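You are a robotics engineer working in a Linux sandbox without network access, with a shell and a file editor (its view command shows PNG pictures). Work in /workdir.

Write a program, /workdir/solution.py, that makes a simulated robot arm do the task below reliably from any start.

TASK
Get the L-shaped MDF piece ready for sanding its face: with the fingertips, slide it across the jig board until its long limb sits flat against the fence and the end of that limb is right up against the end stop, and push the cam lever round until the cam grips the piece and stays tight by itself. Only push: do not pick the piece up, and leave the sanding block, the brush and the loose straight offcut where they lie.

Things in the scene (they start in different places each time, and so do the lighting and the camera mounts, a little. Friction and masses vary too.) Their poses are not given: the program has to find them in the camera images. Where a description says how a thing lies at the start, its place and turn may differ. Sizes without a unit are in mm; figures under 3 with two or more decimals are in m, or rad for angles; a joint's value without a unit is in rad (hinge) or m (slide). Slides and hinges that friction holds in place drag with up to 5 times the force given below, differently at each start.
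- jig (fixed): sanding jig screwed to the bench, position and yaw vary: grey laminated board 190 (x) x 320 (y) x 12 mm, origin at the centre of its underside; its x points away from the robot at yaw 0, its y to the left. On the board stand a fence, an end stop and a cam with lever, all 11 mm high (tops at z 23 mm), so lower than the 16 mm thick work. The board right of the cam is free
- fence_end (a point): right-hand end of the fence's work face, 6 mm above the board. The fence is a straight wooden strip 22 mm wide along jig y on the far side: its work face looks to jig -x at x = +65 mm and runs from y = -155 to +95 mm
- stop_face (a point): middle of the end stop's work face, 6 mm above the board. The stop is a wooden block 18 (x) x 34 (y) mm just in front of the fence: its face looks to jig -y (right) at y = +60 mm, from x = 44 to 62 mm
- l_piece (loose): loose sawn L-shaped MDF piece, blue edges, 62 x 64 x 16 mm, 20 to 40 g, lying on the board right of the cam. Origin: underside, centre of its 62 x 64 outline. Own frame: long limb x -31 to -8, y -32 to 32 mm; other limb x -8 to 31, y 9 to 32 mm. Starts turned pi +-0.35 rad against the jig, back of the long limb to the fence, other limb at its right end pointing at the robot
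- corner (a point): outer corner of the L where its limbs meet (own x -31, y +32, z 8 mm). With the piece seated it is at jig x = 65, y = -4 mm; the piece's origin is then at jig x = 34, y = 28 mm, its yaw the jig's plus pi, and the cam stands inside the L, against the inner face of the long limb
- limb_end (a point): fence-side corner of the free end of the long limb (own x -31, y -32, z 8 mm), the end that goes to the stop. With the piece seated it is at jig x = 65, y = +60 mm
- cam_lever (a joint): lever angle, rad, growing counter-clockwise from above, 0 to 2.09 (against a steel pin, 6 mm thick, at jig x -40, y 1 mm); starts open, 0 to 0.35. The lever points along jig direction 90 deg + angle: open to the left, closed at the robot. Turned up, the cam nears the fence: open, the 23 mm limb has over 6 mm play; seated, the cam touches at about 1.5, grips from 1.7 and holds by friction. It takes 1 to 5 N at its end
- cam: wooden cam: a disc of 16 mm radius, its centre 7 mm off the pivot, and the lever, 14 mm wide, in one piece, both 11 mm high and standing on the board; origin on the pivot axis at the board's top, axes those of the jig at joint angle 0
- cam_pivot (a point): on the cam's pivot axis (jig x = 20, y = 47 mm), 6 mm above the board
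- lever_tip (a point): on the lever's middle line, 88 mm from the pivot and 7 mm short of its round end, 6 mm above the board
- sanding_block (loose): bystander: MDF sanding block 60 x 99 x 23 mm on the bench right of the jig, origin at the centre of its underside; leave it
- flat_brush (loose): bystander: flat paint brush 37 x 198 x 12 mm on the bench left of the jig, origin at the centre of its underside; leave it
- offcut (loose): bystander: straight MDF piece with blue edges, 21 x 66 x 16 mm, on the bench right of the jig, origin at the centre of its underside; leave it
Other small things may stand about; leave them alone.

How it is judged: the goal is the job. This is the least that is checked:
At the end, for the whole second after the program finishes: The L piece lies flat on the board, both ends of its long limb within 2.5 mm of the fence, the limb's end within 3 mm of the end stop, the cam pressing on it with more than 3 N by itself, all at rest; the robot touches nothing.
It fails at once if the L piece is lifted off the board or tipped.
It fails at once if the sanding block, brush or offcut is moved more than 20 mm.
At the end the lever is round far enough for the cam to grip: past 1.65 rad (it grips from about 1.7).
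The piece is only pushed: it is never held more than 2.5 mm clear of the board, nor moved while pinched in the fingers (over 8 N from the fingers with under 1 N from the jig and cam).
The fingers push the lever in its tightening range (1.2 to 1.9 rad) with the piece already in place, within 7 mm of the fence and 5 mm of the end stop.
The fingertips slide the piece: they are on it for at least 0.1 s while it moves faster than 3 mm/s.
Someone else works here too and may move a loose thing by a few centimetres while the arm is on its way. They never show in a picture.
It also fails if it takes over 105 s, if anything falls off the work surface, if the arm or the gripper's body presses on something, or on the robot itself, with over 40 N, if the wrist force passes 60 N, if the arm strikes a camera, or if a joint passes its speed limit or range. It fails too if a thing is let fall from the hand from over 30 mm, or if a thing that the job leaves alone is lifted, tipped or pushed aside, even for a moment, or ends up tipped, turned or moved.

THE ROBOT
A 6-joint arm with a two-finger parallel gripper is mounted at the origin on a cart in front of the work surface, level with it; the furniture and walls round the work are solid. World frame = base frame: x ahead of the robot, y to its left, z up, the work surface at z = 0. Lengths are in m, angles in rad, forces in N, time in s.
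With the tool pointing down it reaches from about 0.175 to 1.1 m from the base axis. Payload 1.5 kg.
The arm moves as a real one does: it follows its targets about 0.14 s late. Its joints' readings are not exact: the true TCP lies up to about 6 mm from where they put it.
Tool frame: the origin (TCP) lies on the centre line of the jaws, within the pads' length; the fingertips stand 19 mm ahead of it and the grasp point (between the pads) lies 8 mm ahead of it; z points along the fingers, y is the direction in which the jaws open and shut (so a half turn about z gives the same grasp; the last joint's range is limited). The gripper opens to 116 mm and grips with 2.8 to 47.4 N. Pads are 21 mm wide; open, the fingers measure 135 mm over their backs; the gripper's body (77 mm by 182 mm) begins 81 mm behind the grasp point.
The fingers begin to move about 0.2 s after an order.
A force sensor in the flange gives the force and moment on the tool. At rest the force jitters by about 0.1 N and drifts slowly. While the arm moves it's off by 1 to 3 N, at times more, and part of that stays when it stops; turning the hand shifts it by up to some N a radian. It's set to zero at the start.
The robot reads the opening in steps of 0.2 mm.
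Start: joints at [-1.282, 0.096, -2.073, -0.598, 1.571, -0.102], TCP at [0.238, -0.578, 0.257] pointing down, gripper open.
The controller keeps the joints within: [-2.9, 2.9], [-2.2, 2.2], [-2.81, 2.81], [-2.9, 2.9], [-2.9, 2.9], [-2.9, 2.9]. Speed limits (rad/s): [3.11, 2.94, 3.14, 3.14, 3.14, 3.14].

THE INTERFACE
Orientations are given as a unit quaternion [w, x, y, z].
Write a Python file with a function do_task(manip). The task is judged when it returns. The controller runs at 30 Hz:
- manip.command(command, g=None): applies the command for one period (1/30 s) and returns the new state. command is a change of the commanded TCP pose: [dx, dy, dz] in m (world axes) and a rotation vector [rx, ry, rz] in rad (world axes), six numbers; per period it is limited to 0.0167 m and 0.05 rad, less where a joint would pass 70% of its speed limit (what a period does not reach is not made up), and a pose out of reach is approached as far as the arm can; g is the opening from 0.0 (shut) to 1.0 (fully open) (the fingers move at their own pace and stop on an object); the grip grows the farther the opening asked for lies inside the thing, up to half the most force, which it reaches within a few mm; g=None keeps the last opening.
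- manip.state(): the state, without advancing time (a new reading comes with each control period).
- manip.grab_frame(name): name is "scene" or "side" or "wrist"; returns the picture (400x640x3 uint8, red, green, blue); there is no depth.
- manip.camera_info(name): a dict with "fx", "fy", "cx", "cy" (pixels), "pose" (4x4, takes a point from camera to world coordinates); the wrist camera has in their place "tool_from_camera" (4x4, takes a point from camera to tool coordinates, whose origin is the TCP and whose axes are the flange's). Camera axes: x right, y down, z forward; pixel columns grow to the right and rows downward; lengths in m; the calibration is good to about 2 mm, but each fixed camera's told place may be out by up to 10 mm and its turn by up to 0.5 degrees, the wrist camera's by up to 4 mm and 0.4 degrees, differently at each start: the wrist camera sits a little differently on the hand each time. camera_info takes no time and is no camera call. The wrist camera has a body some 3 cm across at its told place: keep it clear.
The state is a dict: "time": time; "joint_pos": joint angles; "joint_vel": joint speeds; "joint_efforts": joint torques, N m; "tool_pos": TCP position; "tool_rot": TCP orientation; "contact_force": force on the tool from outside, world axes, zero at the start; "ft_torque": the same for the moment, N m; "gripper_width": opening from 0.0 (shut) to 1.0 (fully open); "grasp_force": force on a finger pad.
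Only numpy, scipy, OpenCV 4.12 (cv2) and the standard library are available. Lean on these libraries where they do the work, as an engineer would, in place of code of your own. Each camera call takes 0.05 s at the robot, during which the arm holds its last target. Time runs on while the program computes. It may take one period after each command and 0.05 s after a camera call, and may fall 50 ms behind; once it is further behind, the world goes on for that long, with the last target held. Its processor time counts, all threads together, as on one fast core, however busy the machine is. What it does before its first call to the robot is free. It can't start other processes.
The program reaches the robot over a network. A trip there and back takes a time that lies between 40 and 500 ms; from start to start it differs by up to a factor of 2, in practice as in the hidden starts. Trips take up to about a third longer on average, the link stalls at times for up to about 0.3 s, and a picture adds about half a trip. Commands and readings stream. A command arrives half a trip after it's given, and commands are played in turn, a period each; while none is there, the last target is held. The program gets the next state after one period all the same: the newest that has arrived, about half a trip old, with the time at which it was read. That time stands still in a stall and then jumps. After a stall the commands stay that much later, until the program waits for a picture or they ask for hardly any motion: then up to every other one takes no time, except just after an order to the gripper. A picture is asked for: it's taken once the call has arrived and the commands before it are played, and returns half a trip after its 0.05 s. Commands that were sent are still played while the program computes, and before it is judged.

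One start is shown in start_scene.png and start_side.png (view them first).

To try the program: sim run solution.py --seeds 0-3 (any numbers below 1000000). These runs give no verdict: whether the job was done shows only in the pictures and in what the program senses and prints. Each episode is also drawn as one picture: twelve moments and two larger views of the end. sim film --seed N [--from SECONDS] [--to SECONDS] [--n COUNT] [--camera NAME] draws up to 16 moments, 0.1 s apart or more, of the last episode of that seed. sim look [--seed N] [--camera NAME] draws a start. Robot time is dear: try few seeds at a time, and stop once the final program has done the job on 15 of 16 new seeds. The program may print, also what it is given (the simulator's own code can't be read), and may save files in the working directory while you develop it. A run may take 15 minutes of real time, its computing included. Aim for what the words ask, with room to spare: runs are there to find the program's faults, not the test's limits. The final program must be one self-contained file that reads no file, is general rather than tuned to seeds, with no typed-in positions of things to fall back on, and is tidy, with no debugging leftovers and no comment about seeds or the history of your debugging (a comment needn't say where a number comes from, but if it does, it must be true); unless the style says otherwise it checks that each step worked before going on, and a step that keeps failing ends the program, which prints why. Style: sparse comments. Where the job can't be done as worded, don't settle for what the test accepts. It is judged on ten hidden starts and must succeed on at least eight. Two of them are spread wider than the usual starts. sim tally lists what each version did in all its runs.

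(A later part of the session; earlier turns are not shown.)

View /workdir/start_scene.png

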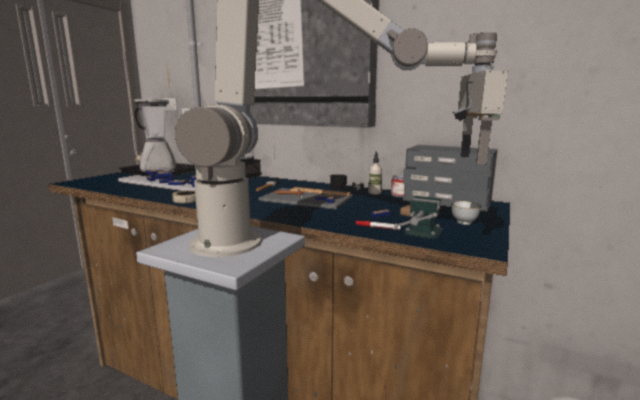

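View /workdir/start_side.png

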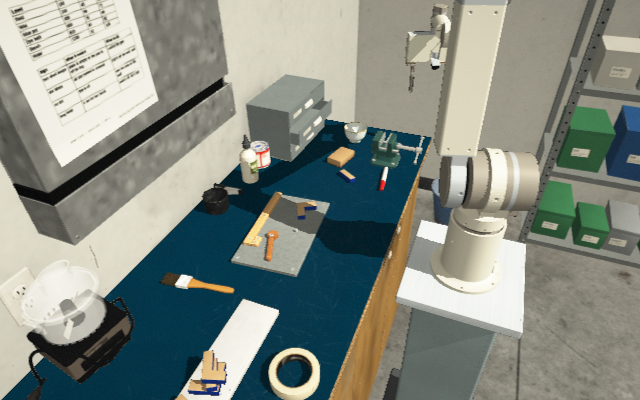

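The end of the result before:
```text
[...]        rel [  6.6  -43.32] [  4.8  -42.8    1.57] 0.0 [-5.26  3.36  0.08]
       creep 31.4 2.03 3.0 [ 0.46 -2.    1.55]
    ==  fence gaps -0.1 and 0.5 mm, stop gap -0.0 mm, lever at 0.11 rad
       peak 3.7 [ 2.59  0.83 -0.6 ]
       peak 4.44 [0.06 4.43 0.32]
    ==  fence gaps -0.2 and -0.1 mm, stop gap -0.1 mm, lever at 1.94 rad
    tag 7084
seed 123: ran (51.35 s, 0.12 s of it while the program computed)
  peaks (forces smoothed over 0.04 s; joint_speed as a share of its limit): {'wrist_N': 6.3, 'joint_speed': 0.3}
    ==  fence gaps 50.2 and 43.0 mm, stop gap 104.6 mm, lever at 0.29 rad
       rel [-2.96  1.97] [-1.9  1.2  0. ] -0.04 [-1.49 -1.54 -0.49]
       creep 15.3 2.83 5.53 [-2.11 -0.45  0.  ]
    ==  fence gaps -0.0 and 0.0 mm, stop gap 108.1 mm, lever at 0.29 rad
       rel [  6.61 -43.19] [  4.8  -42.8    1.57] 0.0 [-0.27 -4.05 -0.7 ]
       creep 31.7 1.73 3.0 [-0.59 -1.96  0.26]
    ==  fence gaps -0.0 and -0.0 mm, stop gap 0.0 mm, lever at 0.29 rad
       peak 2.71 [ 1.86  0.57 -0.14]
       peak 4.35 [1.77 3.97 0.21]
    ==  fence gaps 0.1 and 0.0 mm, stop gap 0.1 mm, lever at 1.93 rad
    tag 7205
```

```bash
cd /workdir; a=$(sim film --seed 3006 --from 31 --to 34 --n 16 --camera wrist | awk '{print $2}'); b=$(sim film --seed 3006 --from 19.5 --to 28 --n 4 --camera side| awk '{print $2}'); cp $a m.png; cp $b m2.png
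```

View /workdir/m.png

View /workdir/m2.png

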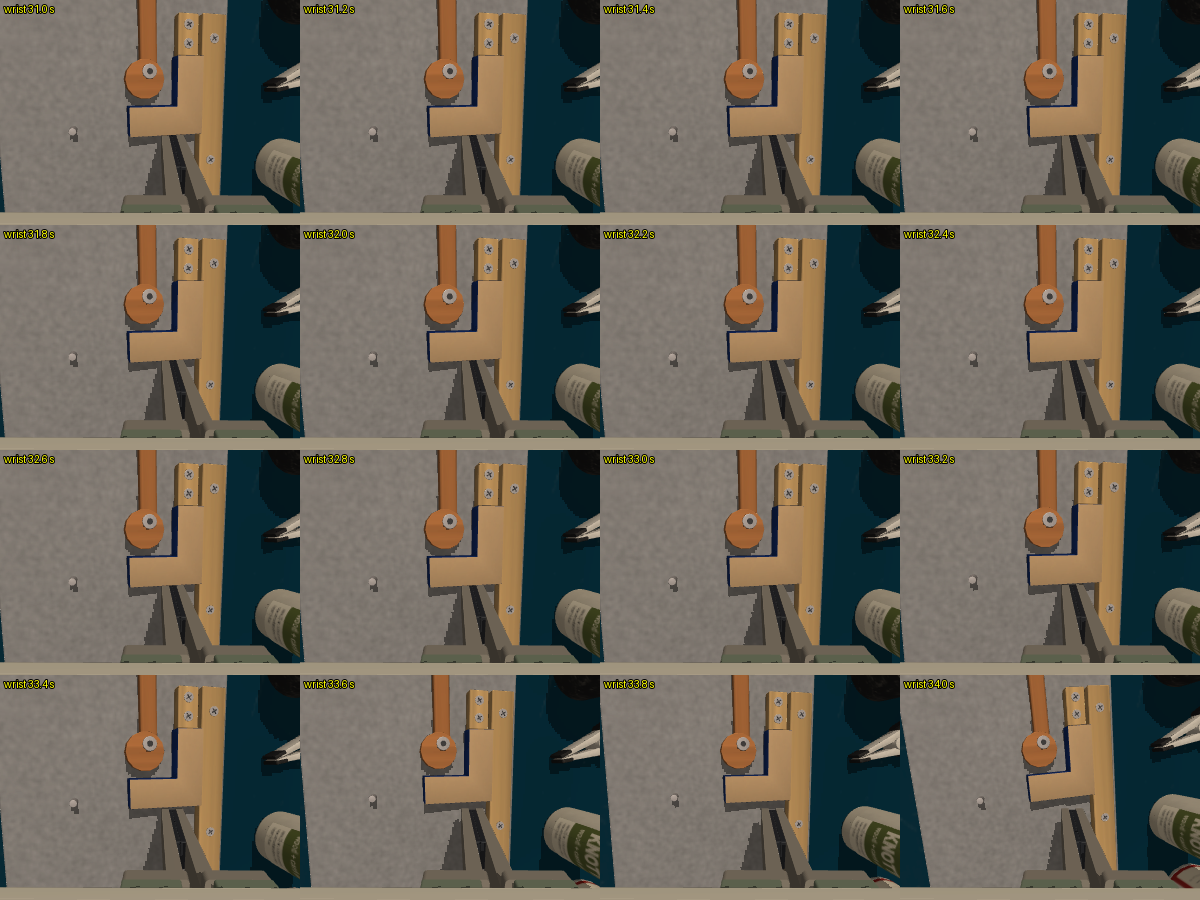

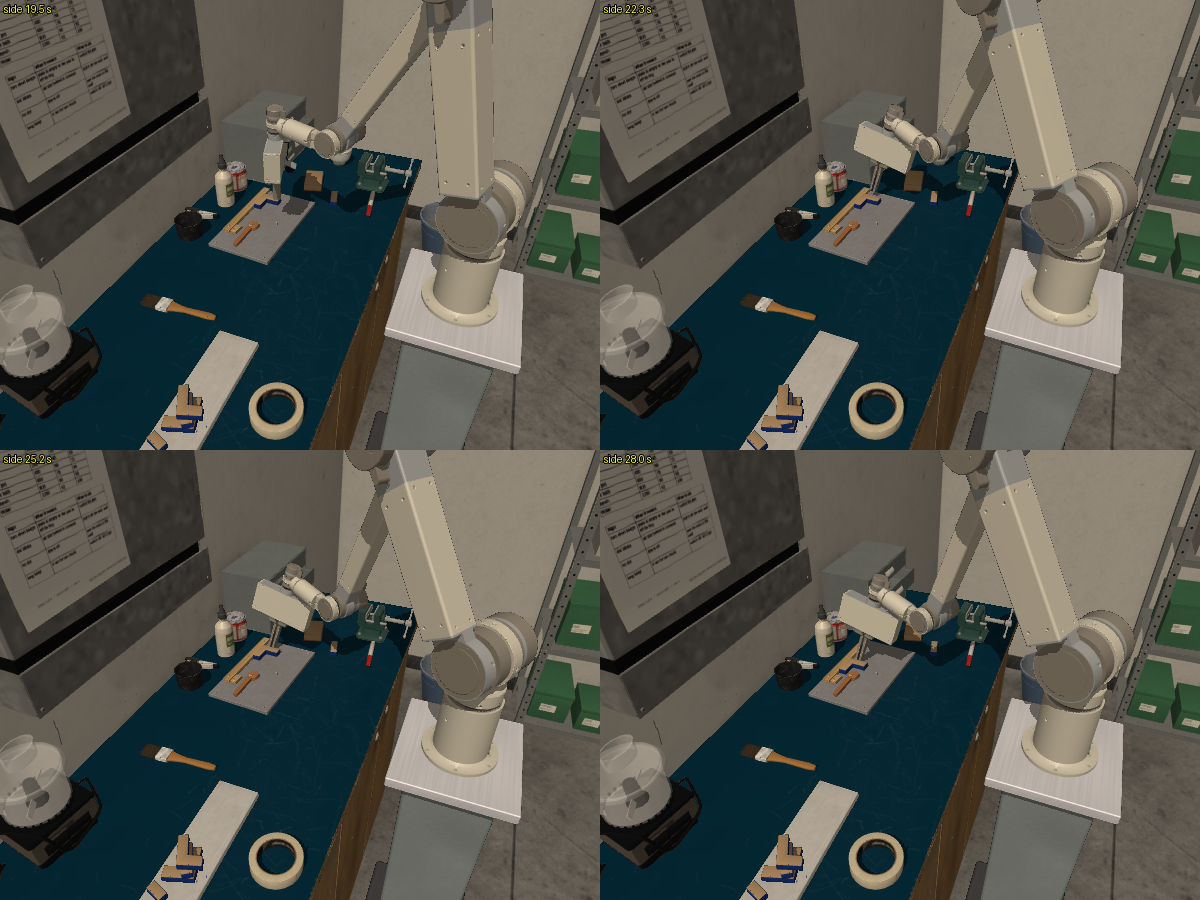

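```bash
cd /workdir; sim run solution.py --seeds 4000-4007 | grep -v -e drawn -e printed | tee f1.txt
```

```text
seed 4000: ran (53.61 s, 0.28 s of it while the program computed)
  peaks (forces smoothed over 0.04 s; joint_speed as a share of its limit): {'wrist_N': 7.04, 'joint_speed': 0.31}
    Clamped: fence gaps -0.1 and -0.0 mm, stop gap 0.0 mm, lever at 1.94 rad
seed 4001: ran (53.9 s, 0.25 s of it while the program computed)
  peaks (forces smoothed over 0.04 s; joint_speed as a share of its limit): {'wrist_N': 10.25, 'joint_speed': 0.3}
    Clamped: fence gaps -0.2 and 0.1 mm, stop gap 0.1 mm, lever at 1.92 rad
seed 4002: ran (54.84 s, 0.28 s of it while the program computed)
  peaks (forces smoothed over 0.04 s; joint_speed as a share of its limit): {'wrist_N': 11.06, 'joint_speed': 0.31}
    Clamped: fence gaps -0.1 and -0.1 mm, stop gap -0.0 mm, lever at 1.94 rad
seed 4003: ran (52.99 s, 0.25 s of it while the program computed)
  peaks (forces smoothed over 0.04 s; joint_speed as a share of its limit): {'wrist_N': 6.52, 'joint_speed': 0.32}
    Clamped: fence gaps -0.1 and 0.0 mm, stop gap 0.1 mm, lever at 1.95 rad
seed 4004: ran (54.42 s)
  peaks (forces smoothed over 0.04 s; joint_speed as a share of its limit): {'wrist_N': 6.11, 'joint_speed': 0.32}
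    Clamped: fence gaps 0.0 and 0.1 mm, stop gap 0.1 mm, lever at 1.94 rad
seed 4005: ran (51.55 s)
  peaks (forces smoothed over 0.04 s; joint_speed as a share of its limit): {'wrist_N': 6.38, 'joint_speed': 0.3}
    Clamped: fence gaps -0.1 and 0.1 mm, stop gap -0.0 mm, lever at 1.95 rad
seed 4006: ran (51.17 s, 0.23 s of it while the program computed)
  peaks (forces smoothed over 0.04 s; joint_speed as a share of its limit): {'wrist_N': 7.57, 'joint_speed': 0.31}
    Clamped: fence gaps -0.2 and 0.1 mm, stop gap 0.0 mm, lever at 1.94 rad
seed 4007: ran (53.72 s, 0.17 s of it while the program computed)
  peaks (forces smoothed over 0.04 s; joint_speed as a share of its limit): {'wrist_N': 9.7, 'joint_speed': 0.32}
    Clamped: fence gaps -0.2 and -0.0 mm, stop gap 0.0 mm, lever at 1.95 rad
8 run
```

```bash
cd /workdir; sim run solution.py --seeds 4008-4015 | grep -v -e drawn -e printed | tee f2.txt
python3 - <<'E'
import cv2,glob,numpy as np
o=[]
for s in range(4000,4016):
    im=cv2.imread(sorted(glob.glob(f'pics/film_*_{s}.png'))[-1]); o.append(np.hstack([im[675:1000,100:450],im[720:1045,730:1000]]))
cv2.imwrite('m.png',cv2.resize(np.vstack([np.hstack(o[i:i+4]) for i in range(0,16,4)]),None,fx=.8,fy=.8,interpolation=cv2.INTER_AREA))
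E
sim tally; grep -nE 'DBG|SAVE|pickle|seed|open\(' solution.py; awk 'length>120' solution.py
```

View /workdir/m.png

```text
seed 4008: ran (52.95 s, 0.45 s of it while the program computed)
  peaks (forces smoothed over 0.04 s; joint_speed as a share of its limit): {'wrist_N': 5.73, 'joint_speed': 0.31}
    Clamped: fence gaps -0.0 and -0.0 mm, stop gap -0.0 mm, lever at 1.94 rad
seed 4009: ran (53.17 s, 0.19 s of it while the program computed)
  peaks (forces smoothed over 0.04 s; joint_speed as a share of its limit): {'wrist_N': 11.74, 'joint_speed': 0.3}
    Clamped: fence gaps -0.0 and 0.1 mm, stop gap 0.1 mm, lever at 1.95 rad
seed 4010: ran (53.84 s, 0.34 s of it while the program computed)
  peaks (forces smoothed over 0.04 s; joint_speed as a share of its limit): {'wrist_N': 11.85, 'joint_speed': 0.31}
    Clamped: fence gaps -0.2 and -0.1 mm, stop gap -0.1 mm, lever at 1.94 rad
seed 4011: ran (50.38 s, 0.36 s of it while the program computed)
  peaks (forces smoothed over 0.04 s; joint_speed as a share of its limit): {'wrist_N': 8.26, 'joint_speed': 0.3}
    Clamped: fence gaps -0.0 and 0.0 mm, stop gap -0.0 mm, lever at 1.93 rad
seed 4012: ran (52.41 s, 0.09 s of it while the program computed)
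  peaks (forces smoothed over 0.04 s; joint_speed as a share of its limit): {'wrist_N': 6.65, 'joint_speed': 0.31}
    Clamped: fence gaps -0.0 and 0.1 mm, stop gap 0.1 mm, lever at 1.94 rad
seed 4013: ran (64.6 s, 0.17 s of it while the program computed)
  peaks (forces smoothed over 0.04 s; joint_speed as a share of its limit): {'wrist_N': 9.28, 'joint_speed': 0.32}
    Clamped: fence gaps 0.2 and 0.2 mm, stop gap 0.2 mm, lever at 1.95 rad
seed 4014: ran (52.9 s, 0.07 s of it while the program computed)
  peaks (forces smoothed over 0.04 s; joint_speed as a share of its limit): {'wrist_N': 9.08, 'joint_speed': 0.31}
    Clamped: fence gaps 0.0 and 0.1 mm, stop gap 0.1 mm, lever at 1.95 rad
seed 4015: ran (50.78 s, 0.26 s of it while the program computed)
  peaks (forces smoothed over 0.04 s; joint_speed as a share of its limit): {'wrist_N': 8.96, 'joint_speed': 0.3}
    Clamped: fence gaps -0.2 and -0.2 mm, stop gap -0.0 mm, lever at 1.93 rad
8 run
versions 1-2: 5 runs
version 3, probe.py: 3 runs, on seeds 2-4; peak wrist force 64 N, highest fall 0 mm, largest shift of a thing to be left alone 1 mm
version 4, dev.py: 2 runs, on seeds 0-1; peak wrist force 12 N, highest fall 8 mm, largest shift of a thing to be left alone 0 mm
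version 5, dev.py: 3 runs, on seeds 0-2; peak wrist force 8 N, highest fall 0 mm, largest shift of a thing to be left alone 0 mm
version 6, dev.py: 5 runs, on seeds 3,115,137,144,159; peak wrist force 12 N, highest fall 0 mm, largest shift of a thing to be left alone 0 mm
version 7, dev.py: 5 runs, on seeds 111,113,138,145,151; peak wrist force 13 N, highest fall 5 mm, largest shift of a thing to be left alone 0 mm
version 8, dev.py: 7 runs, on seeds 113,120,138,143,159,2006-2007; peak wrist force 8 N, highest fall 0 mm, largest shift of a thing to be left alone 0 mm
version 9, rec.py: 2 runs, on seeds 5-6; peak wrist force 8 N, highest fall 1 mm, largest shift of a thing to be left alone 0 mm
version 10, solution.py: 8 runs, on seeds 2000-2007; peak wrist force 10 N, highest fall 1 mm, largest shift of a thing to be left alone 0 mm
version 11, solution.py: 8 runs, on seeds 3000-3007; peak wrist force 43 N, highest fall 0 mm, largest shift of a thing to be left alone 0 mm
version 12, dev.py: 1 runs, on seeds 3006; peak wrist force 43 N, highest fall 0 mm, largest shift of a thing to be left alone 0 mm
version 13, dev.py: 3 runs, on seeds 123,152,3006; peak wrist force 13 N, highest fall 0 mm, largest shift of a thing to be left alone 0 mm
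version 14, solution.py as it stands: 16 runs, on seeds 4000-4015; peak wrist force 12 N, highest fall 3 mm, largest shift of a thing to be left alone 0 mm
```

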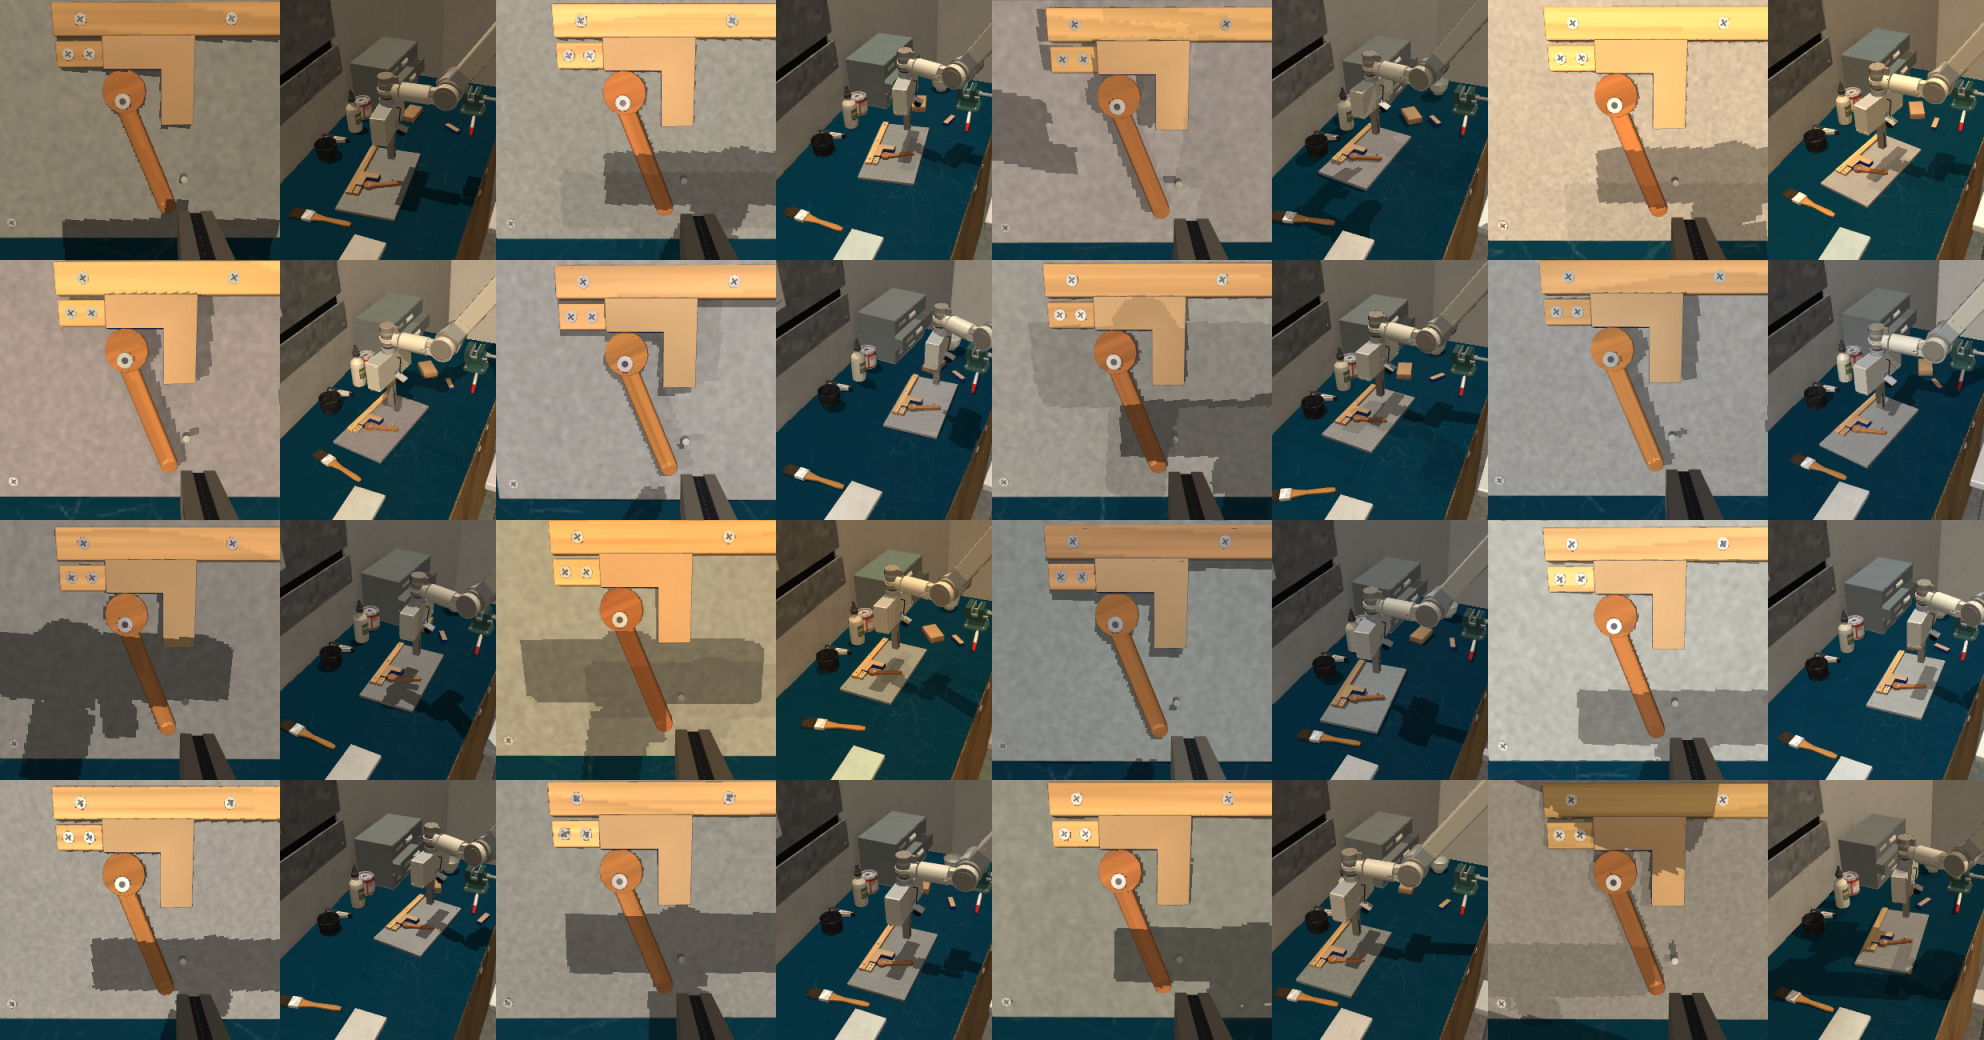

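```bash
cd /workdir; a=$(sim film --seed 4013 --from 10 --to 25 --n 16 --camera wrist | awk '{print $2}'); cp $a m.png;  a=$(sim film --seed 4013 --from 25 --to 55 --n 16 --camera wrist | awk '{print $2}'); cp $a m2.png
```

View /workdir/m.png

View /workdir/m2.png

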